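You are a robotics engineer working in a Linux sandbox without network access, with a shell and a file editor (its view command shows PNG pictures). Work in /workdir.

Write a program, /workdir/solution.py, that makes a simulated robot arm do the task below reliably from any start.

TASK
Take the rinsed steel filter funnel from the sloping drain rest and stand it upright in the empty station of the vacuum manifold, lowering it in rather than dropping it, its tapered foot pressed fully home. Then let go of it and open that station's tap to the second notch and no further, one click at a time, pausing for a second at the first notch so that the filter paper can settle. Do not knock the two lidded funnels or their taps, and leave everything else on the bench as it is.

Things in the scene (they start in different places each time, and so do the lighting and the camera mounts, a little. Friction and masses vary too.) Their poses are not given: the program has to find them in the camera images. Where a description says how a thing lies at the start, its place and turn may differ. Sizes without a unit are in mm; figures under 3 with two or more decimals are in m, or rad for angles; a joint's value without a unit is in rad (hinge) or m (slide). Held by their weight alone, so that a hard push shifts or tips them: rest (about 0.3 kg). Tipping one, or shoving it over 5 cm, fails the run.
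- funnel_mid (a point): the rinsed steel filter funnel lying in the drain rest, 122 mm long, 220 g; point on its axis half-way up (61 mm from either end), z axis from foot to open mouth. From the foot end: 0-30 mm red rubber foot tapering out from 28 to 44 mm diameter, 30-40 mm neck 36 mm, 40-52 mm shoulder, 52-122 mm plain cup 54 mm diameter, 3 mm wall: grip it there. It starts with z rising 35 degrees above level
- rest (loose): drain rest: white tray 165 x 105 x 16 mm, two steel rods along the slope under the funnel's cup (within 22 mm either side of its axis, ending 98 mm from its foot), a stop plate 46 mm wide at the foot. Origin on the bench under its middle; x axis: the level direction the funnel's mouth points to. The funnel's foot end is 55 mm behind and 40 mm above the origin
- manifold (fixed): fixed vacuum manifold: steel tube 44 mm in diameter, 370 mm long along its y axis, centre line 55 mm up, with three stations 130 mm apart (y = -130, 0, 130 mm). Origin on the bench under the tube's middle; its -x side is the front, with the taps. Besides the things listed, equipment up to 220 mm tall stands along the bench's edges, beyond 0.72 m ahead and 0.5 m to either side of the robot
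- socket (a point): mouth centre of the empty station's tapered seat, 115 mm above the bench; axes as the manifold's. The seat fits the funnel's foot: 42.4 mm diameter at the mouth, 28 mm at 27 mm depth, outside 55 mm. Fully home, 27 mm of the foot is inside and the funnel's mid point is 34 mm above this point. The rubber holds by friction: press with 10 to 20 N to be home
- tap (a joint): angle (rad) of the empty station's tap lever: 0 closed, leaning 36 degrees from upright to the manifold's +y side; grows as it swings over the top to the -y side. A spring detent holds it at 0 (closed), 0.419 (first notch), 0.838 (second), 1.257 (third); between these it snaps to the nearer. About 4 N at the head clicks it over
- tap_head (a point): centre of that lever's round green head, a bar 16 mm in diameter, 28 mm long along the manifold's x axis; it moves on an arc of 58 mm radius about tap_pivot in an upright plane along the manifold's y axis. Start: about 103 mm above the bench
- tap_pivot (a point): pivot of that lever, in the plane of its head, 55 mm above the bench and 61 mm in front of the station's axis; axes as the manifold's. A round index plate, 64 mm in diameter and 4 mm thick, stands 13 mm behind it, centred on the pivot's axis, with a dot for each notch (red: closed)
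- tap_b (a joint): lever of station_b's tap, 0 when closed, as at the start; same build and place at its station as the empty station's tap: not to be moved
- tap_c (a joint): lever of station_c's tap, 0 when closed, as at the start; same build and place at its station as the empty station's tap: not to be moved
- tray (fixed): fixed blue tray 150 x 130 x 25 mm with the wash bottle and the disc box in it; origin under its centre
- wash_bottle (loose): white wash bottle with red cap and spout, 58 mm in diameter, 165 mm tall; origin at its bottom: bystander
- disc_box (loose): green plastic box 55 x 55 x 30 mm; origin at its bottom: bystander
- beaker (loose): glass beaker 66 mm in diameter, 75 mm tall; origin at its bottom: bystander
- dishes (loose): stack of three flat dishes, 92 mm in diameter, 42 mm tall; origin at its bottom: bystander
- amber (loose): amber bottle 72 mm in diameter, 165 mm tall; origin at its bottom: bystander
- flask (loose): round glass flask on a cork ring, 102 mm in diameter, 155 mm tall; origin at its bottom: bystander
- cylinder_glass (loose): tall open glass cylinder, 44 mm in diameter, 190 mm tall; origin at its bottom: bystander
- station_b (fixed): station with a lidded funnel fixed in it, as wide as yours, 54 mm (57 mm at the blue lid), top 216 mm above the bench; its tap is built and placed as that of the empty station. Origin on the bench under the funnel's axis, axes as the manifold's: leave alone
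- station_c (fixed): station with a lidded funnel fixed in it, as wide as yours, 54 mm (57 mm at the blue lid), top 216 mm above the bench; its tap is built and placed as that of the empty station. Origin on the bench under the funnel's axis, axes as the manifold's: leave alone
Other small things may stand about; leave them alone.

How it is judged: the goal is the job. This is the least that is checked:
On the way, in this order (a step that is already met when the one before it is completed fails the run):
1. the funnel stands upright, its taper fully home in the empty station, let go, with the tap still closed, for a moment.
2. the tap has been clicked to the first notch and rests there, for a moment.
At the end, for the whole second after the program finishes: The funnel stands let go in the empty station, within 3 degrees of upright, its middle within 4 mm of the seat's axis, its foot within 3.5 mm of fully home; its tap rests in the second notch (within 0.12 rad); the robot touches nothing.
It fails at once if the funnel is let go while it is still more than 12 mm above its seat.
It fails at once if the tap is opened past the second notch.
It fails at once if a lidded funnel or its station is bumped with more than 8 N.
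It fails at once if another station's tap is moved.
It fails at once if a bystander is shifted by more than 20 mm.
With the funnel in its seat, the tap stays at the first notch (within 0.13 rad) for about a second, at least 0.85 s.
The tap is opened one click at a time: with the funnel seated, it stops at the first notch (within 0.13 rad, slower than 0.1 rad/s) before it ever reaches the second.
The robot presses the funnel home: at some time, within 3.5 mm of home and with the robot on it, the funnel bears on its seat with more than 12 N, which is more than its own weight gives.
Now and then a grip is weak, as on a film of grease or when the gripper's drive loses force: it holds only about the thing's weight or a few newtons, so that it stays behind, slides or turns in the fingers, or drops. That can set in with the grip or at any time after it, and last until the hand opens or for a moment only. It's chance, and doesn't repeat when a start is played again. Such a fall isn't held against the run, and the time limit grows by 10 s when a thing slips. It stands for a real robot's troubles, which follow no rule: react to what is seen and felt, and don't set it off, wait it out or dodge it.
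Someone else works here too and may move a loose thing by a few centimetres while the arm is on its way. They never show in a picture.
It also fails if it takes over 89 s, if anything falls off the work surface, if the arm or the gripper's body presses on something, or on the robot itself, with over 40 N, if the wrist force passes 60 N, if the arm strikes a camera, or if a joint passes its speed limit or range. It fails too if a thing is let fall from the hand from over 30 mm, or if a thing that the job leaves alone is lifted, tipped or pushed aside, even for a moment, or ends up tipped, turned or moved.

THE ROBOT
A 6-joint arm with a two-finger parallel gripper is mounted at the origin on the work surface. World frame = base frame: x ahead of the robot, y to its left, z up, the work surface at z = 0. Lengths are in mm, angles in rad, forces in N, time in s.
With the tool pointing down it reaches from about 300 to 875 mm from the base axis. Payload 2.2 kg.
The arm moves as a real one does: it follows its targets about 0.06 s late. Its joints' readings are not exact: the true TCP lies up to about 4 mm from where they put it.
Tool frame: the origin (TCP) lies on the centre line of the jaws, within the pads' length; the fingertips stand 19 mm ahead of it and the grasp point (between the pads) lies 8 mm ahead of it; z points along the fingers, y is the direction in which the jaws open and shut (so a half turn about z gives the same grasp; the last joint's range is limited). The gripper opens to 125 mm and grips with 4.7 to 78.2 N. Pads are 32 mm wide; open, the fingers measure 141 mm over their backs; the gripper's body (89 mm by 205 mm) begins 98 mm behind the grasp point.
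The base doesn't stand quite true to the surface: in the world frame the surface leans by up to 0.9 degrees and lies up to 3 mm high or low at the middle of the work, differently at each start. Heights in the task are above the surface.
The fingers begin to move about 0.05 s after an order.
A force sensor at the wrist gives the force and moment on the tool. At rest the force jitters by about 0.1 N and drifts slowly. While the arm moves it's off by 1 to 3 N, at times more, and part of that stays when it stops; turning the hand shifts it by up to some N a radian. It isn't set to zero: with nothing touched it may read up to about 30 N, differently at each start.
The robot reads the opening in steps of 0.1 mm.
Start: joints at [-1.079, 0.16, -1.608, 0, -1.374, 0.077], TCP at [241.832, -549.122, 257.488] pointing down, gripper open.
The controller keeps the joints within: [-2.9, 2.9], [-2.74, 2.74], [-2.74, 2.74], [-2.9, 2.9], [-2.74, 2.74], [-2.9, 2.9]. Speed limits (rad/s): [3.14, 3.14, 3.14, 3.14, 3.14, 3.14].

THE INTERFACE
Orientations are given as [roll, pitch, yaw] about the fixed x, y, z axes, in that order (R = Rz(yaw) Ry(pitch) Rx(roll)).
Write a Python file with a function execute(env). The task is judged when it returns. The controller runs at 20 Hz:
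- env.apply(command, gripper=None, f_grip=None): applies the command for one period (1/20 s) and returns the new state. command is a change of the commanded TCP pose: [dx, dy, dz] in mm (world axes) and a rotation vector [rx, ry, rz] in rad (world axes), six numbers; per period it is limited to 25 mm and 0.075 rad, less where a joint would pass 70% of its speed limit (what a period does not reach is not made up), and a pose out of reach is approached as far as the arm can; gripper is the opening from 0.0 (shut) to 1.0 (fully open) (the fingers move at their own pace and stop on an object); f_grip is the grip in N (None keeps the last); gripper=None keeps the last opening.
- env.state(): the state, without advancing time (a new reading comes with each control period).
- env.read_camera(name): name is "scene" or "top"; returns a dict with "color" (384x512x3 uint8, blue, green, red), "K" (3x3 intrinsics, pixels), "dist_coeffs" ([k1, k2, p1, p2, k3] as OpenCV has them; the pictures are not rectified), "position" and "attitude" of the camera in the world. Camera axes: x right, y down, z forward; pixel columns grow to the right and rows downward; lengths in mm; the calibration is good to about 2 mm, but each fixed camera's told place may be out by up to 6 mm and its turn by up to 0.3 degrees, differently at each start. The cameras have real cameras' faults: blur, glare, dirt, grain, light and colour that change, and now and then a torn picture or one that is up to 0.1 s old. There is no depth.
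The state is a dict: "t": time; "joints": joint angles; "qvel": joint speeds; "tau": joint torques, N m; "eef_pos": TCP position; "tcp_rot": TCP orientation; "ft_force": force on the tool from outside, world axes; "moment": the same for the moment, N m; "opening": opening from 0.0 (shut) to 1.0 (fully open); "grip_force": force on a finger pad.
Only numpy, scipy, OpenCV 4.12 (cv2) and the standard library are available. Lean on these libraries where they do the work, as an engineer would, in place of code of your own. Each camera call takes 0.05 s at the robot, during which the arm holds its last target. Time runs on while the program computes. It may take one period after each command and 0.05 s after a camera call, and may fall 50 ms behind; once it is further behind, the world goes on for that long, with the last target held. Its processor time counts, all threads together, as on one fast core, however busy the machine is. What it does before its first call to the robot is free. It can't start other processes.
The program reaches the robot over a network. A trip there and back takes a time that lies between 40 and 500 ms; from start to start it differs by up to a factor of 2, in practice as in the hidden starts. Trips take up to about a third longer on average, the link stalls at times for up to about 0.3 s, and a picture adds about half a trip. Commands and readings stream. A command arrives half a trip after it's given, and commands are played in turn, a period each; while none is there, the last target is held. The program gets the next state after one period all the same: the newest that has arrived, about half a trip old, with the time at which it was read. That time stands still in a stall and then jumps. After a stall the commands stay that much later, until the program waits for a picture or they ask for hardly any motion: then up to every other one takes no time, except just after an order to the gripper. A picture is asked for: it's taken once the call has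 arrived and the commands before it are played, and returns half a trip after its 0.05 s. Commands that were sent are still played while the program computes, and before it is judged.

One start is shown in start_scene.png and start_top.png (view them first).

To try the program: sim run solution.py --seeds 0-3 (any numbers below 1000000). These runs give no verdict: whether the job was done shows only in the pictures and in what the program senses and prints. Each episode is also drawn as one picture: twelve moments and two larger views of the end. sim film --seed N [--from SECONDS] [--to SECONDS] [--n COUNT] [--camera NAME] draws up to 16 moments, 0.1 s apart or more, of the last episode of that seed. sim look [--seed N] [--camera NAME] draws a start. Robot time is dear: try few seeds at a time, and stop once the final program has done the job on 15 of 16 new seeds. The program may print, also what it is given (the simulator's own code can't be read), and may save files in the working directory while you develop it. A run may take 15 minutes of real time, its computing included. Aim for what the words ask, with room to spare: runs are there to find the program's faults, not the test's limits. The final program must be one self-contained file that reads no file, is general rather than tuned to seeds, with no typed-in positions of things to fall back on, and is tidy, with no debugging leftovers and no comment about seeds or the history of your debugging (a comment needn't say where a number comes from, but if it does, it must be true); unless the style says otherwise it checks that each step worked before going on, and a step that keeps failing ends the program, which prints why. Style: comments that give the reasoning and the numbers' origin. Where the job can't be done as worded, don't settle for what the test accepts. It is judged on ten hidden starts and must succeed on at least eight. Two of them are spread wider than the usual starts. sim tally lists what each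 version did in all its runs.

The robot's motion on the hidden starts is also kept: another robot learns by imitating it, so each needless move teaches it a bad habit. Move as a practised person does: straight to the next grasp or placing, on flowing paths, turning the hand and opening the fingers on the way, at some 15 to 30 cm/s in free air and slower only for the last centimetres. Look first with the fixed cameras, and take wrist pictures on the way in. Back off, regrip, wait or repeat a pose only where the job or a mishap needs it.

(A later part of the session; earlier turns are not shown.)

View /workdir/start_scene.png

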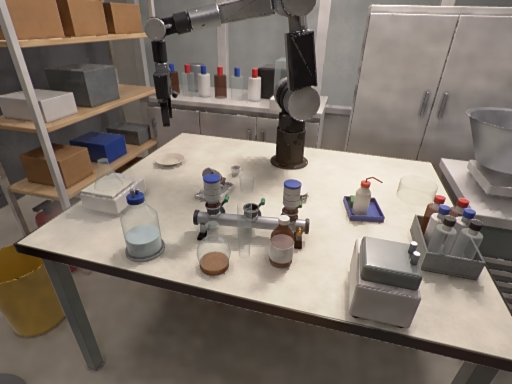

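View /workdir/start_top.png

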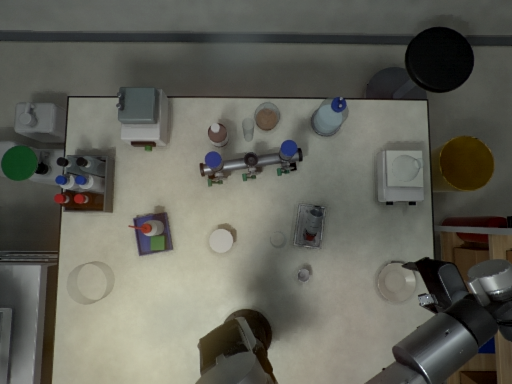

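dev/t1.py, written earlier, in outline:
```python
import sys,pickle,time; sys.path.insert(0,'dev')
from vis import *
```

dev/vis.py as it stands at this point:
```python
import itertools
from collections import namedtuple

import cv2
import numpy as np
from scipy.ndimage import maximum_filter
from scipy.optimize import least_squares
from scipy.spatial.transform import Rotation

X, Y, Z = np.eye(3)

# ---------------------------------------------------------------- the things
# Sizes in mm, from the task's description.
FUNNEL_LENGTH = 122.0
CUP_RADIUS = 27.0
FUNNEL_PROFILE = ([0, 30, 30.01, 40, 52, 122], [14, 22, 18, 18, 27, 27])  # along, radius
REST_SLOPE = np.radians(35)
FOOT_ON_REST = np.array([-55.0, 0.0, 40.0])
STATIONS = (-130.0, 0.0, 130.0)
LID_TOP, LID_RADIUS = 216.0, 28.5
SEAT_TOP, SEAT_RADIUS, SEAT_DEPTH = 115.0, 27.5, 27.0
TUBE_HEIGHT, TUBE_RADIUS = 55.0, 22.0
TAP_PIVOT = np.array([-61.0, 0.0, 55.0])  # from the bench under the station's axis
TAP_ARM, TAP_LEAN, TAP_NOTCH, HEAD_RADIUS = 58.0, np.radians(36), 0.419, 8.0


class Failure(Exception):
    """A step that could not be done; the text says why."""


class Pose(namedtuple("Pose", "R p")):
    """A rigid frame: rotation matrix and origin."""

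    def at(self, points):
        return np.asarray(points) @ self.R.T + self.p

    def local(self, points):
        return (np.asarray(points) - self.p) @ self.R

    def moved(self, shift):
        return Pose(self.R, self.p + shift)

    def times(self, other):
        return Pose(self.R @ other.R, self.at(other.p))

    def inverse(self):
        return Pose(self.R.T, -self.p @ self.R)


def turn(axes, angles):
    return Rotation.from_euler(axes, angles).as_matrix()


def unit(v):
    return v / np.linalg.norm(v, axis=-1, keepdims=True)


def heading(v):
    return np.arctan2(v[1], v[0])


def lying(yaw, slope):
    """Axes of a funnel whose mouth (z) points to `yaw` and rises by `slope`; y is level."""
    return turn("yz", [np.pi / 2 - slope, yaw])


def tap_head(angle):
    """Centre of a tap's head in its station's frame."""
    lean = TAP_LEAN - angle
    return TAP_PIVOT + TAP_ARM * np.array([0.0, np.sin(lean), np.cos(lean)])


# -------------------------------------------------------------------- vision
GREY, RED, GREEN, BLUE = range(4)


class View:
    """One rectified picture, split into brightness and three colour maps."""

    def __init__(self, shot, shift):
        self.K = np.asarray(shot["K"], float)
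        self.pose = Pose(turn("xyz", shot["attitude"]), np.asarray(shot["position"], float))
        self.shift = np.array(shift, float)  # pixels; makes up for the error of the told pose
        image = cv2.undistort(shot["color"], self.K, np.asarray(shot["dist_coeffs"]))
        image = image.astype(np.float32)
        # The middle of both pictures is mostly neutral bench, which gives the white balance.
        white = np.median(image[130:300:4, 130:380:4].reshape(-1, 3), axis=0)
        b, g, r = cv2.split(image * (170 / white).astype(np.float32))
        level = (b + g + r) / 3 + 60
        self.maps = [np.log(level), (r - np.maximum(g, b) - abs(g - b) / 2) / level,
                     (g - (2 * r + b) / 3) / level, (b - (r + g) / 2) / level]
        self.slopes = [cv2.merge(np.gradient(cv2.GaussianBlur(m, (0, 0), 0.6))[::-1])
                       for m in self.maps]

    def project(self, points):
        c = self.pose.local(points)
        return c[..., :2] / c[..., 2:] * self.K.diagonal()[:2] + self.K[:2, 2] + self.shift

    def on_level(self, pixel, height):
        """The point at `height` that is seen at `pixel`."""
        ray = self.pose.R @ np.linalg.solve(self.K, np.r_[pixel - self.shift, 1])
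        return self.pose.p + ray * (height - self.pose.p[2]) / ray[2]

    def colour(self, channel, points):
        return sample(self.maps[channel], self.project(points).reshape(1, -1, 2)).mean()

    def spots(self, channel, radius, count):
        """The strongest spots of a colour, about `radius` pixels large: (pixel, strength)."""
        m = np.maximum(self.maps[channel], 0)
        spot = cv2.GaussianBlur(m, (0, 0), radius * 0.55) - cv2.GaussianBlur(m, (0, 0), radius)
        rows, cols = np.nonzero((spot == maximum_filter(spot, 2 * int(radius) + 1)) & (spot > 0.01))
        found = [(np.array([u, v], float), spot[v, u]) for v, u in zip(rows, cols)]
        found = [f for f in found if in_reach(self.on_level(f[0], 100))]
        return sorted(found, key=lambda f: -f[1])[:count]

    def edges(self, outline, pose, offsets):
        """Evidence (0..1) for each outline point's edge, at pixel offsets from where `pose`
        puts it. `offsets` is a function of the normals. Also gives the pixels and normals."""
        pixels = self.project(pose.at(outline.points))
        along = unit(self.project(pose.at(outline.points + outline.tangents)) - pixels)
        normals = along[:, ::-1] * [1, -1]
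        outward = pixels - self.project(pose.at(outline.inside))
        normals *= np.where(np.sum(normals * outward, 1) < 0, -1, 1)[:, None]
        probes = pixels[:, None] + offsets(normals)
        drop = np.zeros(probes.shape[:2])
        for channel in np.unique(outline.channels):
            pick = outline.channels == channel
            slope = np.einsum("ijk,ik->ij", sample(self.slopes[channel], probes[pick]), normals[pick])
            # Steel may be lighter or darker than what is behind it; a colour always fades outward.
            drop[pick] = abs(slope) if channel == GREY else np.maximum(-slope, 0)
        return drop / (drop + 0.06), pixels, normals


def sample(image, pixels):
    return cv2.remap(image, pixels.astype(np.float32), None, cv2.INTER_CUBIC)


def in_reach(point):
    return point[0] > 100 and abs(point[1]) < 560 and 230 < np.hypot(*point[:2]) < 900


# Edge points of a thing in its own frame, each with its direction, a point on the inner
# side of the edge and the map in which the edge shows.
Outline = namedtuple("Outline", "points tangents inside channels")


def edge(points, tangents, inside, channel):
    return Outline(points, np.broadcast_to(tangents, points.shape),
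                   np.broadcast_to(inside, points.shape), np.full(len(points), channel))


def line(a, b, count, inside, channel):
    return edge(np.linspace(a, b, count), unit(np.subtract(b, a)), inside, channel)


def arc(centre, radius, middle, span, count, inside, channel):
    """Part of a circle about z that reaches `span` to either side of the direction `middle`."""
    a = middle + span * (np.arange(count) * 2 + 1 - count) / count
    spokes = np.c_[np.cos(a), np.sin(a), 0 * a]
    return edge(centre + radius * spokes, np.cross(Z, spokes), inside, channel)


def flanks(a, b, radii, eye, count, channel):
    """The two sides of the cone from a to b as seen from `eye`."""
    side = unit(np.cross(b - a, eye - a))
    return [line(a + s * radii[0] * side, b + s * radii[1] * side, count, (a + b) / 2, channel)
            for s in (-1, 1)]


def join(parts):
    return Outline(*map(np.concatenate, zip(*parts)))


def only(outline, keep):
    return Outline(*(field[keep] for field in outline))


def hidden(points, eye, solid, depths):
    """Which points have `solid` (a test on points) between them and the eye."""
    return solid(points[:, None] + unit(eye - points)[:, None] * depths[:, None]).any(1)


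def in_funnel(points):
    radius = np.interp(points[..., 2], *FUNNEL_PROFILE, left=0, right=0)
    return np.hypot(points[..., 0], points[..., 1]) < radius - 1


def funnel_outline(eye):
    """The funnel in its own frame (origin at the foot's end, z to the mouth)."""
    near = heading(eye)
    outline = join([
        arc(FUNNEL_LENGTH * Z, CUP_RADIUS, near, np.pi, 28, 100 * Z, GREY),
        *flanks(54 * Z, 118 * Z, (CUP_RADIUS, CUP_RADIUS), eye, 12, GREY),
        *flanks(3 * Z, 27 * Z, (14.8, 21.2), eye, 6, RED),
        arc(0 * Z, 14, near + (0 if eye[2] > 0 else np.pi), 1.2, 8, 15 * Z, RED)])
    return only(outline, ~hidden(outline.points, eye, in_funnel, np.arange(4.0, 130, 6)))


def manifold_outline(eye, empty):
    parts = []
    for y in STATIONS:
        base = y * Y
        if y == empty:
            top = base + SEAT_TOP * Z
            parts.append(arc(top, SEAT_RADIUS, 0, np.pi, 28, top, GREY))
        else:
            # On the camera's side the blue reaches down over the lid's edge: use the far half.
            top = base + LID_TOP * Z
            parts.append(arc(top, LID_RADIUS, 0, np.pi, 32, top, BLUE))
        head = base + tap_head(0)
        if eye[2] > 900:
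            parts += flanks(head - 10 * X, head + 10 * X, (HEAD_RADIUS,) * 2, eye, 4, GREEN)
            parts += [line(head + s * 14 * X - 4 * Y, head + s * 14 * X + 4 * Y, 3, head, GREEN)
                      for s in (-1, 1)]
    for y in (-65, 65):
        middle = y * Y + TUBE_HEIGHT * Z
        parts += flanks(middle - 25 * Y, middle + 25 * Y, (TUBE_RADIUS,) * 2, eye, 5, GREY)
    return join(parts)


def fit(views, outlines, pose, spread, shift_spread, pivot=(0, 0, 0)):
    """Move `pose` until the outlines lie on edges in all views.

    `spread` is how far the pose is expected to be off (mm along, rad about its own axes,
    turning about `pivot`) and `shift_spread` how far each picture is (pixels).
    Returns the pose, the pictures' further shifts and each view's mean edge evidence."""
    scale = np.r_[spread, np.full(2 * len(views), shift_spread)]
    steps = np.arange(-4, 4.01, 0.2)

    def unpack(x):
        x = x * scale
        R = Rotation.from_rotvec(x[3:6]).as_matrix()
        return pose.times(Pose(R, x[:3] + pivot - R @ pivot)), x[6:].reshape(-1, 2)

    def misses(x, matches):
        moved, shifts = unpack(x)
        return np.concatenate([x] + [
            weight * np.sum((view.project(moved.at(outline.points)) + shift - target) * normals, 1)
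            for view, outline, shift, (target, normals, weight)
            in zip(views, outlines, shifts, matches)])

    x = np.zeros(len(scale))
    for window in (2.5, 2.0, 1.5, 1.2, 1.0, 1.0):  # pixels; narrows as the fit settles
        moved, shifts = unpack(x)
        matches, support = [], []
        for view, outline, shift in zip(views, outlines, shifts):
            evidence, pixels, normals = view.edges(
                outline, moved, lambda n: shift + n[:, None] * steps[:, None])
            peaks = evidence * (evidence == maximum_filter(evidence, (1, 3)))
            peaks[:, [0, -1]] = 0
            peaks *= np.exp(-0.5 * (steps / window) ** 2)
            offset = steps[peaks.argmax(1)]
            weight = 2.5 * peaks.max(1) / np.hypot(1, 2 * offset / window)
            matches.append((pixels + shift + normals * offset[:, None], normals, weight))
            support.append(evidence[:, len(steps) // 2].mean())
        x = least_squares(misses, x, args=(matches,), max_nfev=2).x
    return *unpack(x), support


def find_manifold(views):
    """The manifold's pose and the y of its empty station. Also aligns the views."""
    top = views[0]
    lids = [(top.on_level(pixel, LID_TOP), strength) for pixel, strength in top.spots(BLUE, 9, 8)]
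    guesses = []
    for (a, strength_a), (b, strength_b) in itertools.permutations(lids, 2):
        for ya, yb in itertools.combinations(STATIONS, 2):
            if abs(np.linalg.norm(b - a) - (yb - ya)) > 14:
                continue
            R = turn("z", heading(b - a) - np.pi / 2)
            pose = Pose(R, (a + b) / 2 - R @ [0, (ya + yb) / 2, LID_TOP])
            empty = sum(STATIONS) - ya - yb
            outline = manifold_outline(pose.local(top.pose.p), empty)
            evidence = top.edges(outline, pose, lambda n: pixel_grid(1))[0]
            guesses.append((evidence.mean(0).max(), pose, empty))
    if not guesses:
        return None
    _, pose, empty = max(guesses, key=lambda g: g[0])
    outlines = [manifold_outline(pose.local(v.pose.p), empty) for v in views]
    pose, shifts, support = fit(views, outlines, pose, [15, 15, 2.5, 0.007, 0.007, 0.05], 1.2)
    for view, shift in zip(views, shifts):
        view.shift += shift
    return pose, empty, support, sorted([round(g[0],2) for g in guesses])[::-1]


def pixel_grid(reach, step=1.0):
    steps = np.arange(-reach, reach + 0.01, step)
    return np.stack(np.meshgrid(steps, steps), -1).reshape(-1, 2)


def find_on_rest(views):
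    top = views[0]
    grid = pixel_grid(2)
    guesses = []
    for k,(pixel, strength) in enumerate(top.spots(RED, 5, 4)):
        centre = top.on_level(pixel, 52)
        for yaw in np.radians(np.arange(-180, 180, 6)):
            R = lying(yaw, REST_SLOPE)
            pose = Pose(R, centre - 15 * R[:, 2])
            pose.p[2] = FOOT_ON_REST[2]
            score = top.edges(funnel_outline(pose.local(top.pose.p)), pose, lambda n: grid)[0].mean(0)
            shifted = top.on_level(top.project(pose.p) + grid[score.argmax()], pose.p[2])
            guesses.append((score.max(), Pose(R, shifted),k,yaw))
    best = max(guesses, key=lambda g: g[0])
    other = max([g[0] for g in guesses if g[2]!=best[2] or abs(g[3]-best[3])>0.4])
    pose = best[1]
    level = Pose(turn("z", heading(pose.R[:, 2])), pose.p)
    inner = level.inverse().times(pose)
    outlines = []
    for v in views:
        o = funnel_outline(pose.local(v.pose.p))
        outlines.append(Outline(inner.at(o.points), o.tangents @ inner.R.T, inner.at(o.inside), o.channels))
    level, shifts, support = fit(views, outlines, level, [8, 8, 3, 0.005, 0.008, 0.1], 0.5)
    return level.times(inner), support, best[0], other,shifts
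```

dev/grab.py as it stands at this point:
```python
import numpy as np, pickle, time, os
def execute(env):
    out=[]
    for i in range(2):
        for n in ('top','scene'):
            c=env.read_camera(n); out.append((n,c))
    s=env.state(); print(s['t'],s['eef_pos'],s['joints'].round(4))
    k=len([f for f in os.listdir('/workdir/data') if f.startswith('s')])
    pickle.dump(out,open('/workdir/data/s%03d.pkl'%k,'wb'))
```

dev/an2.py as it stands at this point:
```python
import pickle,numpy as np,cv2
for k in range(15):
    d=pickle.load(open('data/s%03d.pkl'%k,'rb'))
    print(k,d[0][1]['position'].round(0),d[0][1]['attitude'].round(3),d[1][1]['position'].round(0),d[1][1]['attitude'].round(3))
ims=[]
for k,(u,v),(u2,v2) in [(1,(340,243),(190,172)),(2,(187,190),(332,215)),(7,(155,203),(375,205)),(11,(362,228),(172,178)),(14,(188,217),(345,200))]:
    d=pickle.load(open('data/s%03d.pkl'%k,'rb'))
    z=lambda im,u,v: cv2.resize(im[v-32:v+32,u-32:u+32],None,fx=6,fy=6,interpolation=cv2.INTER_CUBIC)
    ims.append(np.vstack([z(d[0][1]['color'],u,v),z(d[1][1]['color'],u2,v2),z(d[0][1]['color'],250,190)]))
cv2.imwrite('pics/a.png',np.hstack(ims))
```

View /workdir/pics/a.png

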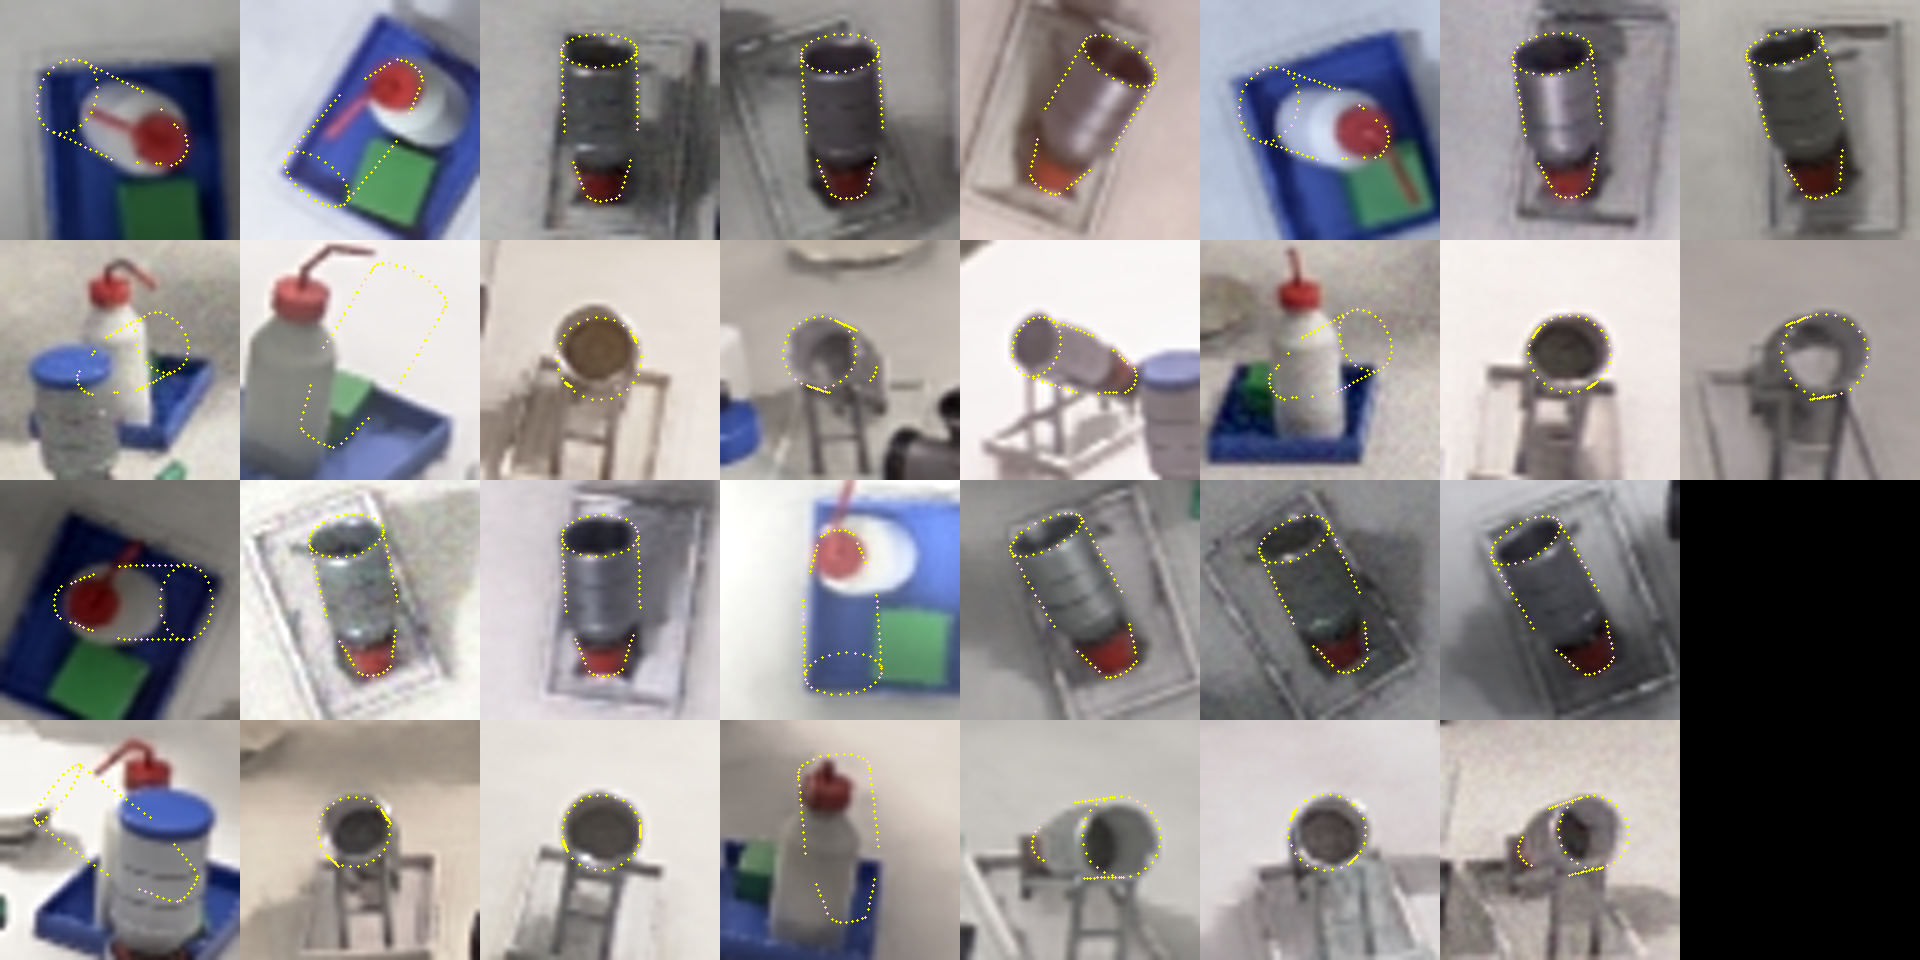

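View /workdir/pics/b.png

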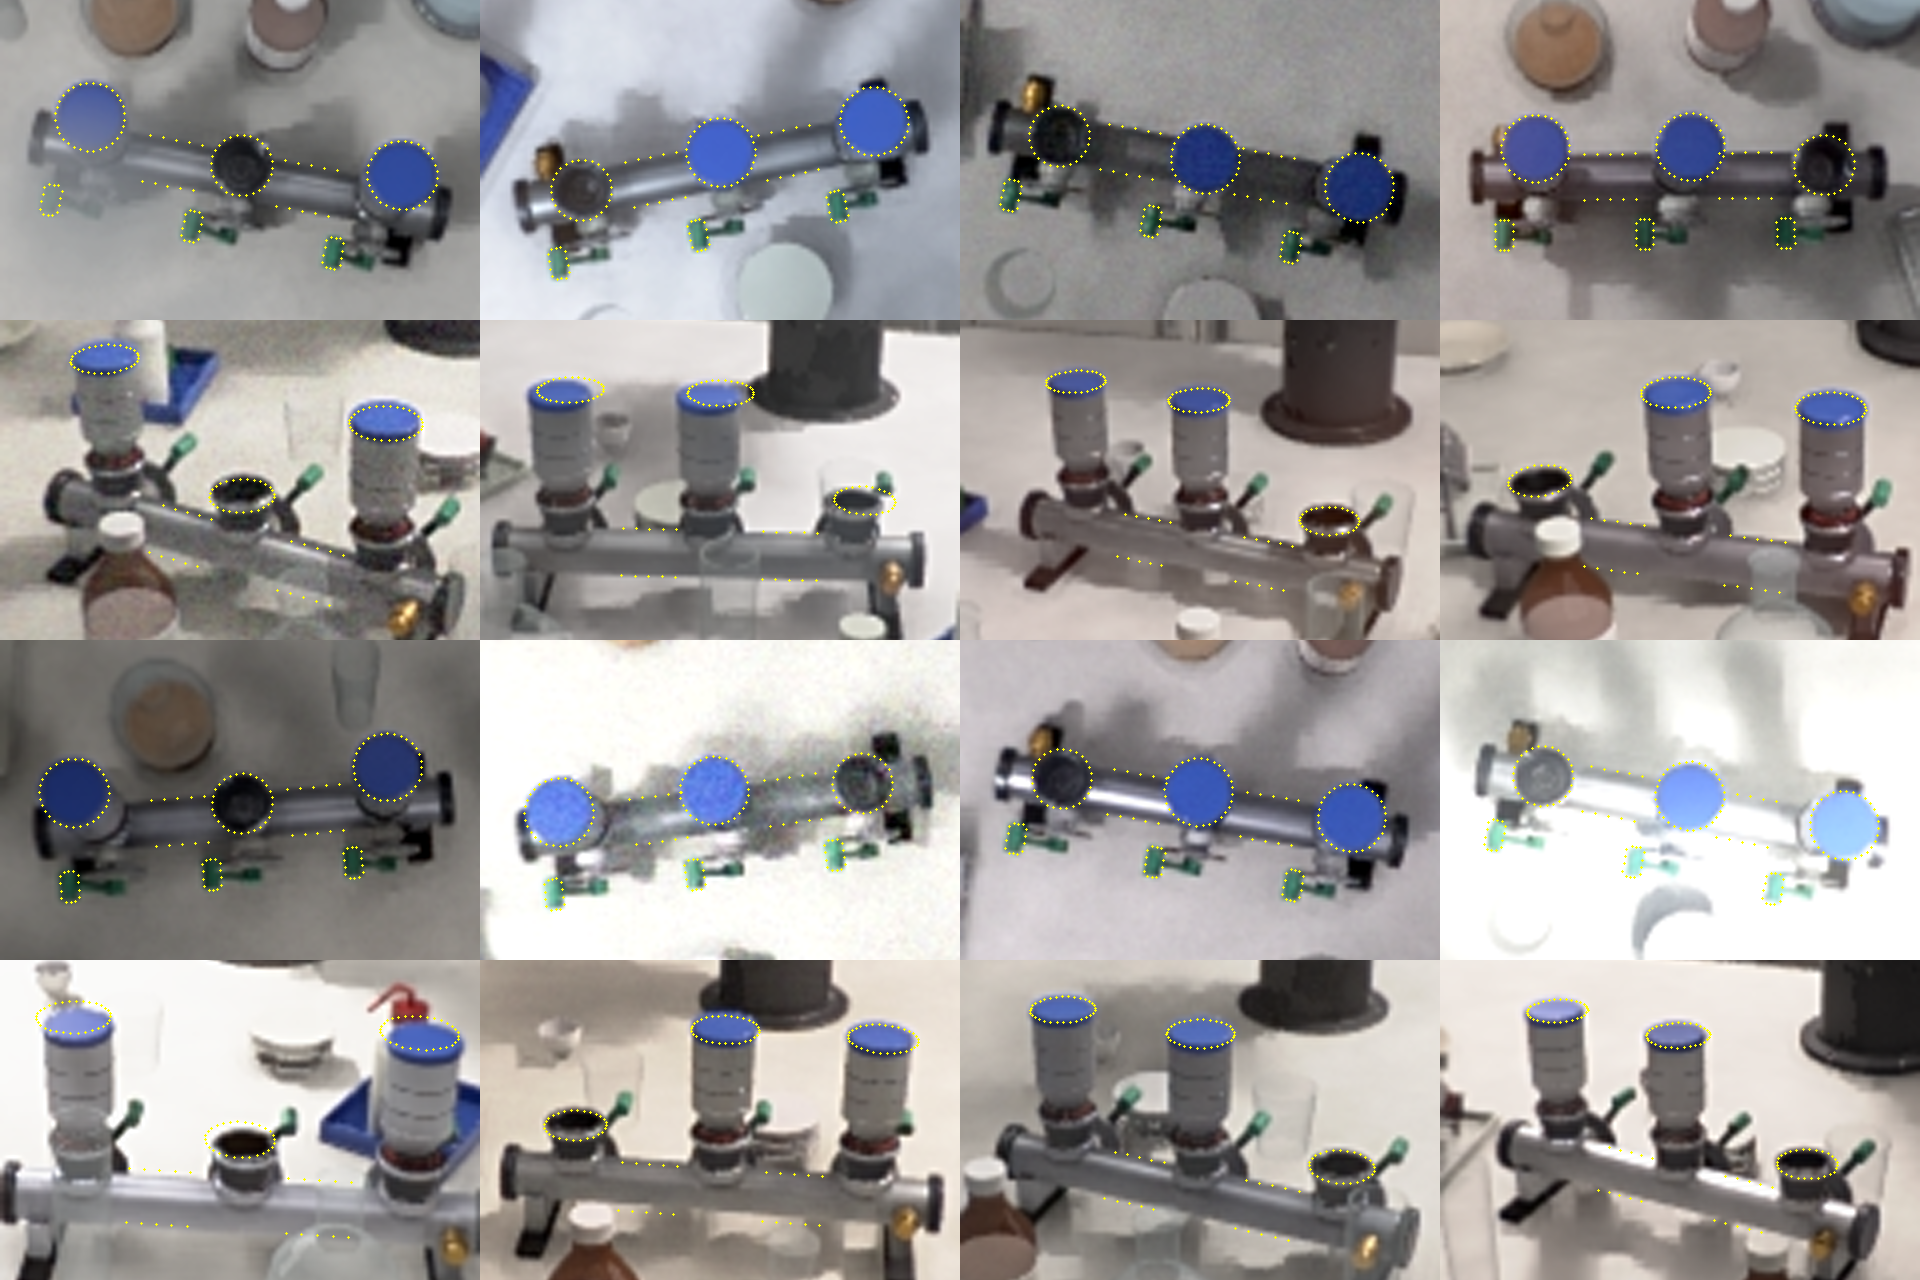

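```bash
cd /workdir; python3 - <<'E'
s=open('dev/vis.py').read()
s=s.replace('''            # On the camera's side the blue reaches down over the lid's edge: use the far half.
            top = base + LID_TOP * Z
            parts.append(arc(top, LID_RADIUS, 0, np.pi, 32, top, BLUE))
''','''            # On the camera's side the blue reaches down over the lid's edge.
            top, near = base + LID_TOP * Z, heading(eye - base)
            parts.append(arc(top, LID_RADIUS, near + np.pi, np.pi / 2, 16, top, BLUE))
            parts.append(arc(top - LID_EDGE * Z, LID_RADIUS, near, np.pi / 2, 16, top, BLUE))
''').replace("SEAT_TOP, SEAT_RADIUS","LID_EDGE=6.0\nSEAT_TOP, SEAT_RADIUS",1)
s=s.replace("pivot=(0, 0, 0)):","pivot=(0, 0, 0), search=0):")
s=s.replace('''    x = np.zeros(len(scale))
''','''    x = np.zeros(len(scale))
    if search:
        grid = pixel_grid(search)
        x[6:] = np.ravel([grid[view.edges(outline, pose, lambda n: grid)[0].mean(0).argmax()]
                          for view, outline in zip(views, outlines)]) / shift_spread
''').replace("0.007, 0.007, 0.05], 1.2)","0.007, 0.007, 0.05], 1.2, search=6)")
s=s.replace('''        centre = top.on_level(pixel, 52)
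''','''        if on_blue_tray(top,pixel): continue
        centre = top.on_level(pixel, 52)
''').replace("def find_on_rest",'''def on_blue_tray(top, pixel):
    below = top.on_level(pixel, 150) * [1, 1, 0]
    return top.colour(BLUE, arc(below, 55, 0, np.pi, 24, below, BLUE).points) > 0.06


def find_on_rest''')
open('dev/vis.py','w').write(s)
E
cat > dev/t2.py <<'E'
import sys,pickle,time; sys.path.insert(0,'dev')
import vis
from vis import *
from t1 import draw
np.set_printoptions(suppress=True,linewidth=200,precision=2)
for le in (3,5,7,9):
  vis.LID_EDGE=le;r=[]
  for k in range(15):
    d=pickle.load(open('data/s%03d.pkl'%k,'rb')); vs=[View(d[i][1],(0,0)) for i in (0,1)]
    M,e,sup,g=find_manifold(vs); r.append(np.r_[sup,M.p[2],vs[0].shift,vs[1].shift,np.degrees(Rotation.from_matrix(M.R).as_euler('xyz'))[:2]])
  print(le,np.mean(r,0),np.std(r,0),np.min(r,0)[:2])
vis.LID_EDGE=6
sh=dict(d[0][1]);sh['position']=np.array([458,-37,1249.]);sh['attitude']=np.array([-3.058,0,-1.571])
rows=[];ims=[]
for s in range(1,141):
    sh['color']=cv2.imread(f'looks/top_{s}.png'); v=View(sh,(0,0))
    M,e,sup,g=find_manifold([v]); F,fs,b,o,_=find_on_rest([v])
    sp=v.spots(RED,5,4); bl=[v.colour(BLUE, arc(v.on_level(p,150)*[1,1,0],55,0,np.pi,24,Z,BLUE).points) for p,_ in sp]
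    B=M.local(v.on_level(sp[np.argmax(bl)][0],150))-[0,e,0]
    G=F.at(88*Z); lid=min(np.hypot(*(M.local(G)[:2]-[0,y])) for y in STATIONS if y!=e)
    rows.append(np.r_[s,M.at([0,e,0])[:2],np.degrees(heading(M.R[:,0])),e,sup,g[0]-g[1],G[:2],np.degrees(heading(F.R[:,2])),b,b-o,B[:2],lid,M.local(G)[:2],max(bl),sorted(bl)[-2] if len(bl)>1 else 0])
    ims.append(draw(sh,v,[(F,funnel_outline(F.local(v.pose.p)))],F.at(60*Z),22,3))
rows=np.array(rows);np.save('data/rows.npy',rows);print(rows.min(0));print(rows.max(0))
print(rows[np.argsort(np.hypot(rows[:,12]+130,rows[:,13]))[:14]][:,[0,4,12,13]])
print(rows[np.argsort(rows[:,14])[:8]][:,[0,4,9,14,15,16]])
cv2.imwrite('pics/a.png',np.vstack([np.hstack(ims[i*14:i*14+14]) for i in range(10)]))
E
OMP_NUM_THREADS=1 python3 dev/t2.py
```

View /workdir/pics/a.png

```text
3 [ 0.63  0.65 -3.05  0.01 -0.45  0.08  0.53  0.1   0.05] [0.03 0.06 1.16 0.51 0.82 0.65 0.94 0.27 0.28] [0.57 0.51]
5 [ 0.63  0.65 -2.55 -0.01 -0.54  0.14  0.48  0.13 -0.08] [0.03 0.06 1.17 0.51 0.82 0.69 0.97 0.27 0.26] [0.57 0.51]
7 [ 0.63  0.64 -2.19 -0.04 -0.71  0.21  0.37  0.14 -0.16] [0.03 0.06 1.16 0.54 0.69 0.78 0.96 0.23 0.26] [0.57 0.5 ]
9 [ 0.63  0.64 -1.83 -0.19 -0.7   0.01  0.13  0.12 -0.22] [0.03 0.06 1.1  0.58 0.65 0.84 0.93 0.29 0.29] [0.56 0.49]
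[   1.    468.01 -275.15  -12.18 -130.      0.51    0.04  300.3  -426.53 -108.92    0.29    0.01 -354.46 -534.     31.44 -426.51 -503.08    0.01   -0.03]
[140.   710.06 233.61  12.33 130.     0.69   0.15 826.7  616.28 176.44   0.7    0.31 196.78 676.27 732.16 213.89 717.93   0.34   0.18]
[[  34.    130.   -216.01    4.12]
 [  35.    130.   -127.59   91.01]
 [  81.    130.   -147.4   115.8 ]
 [  40.    130.   -185.21  107.37]
 [  19.      0.   -166.99  130.24]
 [ 132.    130.   -123.57  138.13]
 [  59.    130.   -187.64  129.27]
 [  96.    130.   -105.48  143.94]
 [  39.    130.   -254.96   85.93]
 [  62.    130.   -159.7   150.62]
 [   8.      0.   -215.12  139.64]
 [  32.   -130.   -225.   -134.56]
 [ 108.   -130.   -157.64 -164.  ]
 [  49.   -130.   -172.18 -161.22]]
[[  94.      0.    -75.61   31.44  -11.98  100.93]
 [  46.      0.    -27.06  153.94 -153.94 -130.78]
 [  67.    130.    -16.98  158.78 -157.98 -145.93]
 [  32.   -130.    176.44  159.86  -23.44 -158.13]
 [  24.    130.      6.09  160.13   47.52 -282.92]
 [ 109.      0.    -30.58  161.15  -15.7  -290.39]
 [  14.      0.     22.71  162.77  -53.85  283.6 ]
 [  78.      0.      1.57  170.2   -26.4  -298.14]]
```

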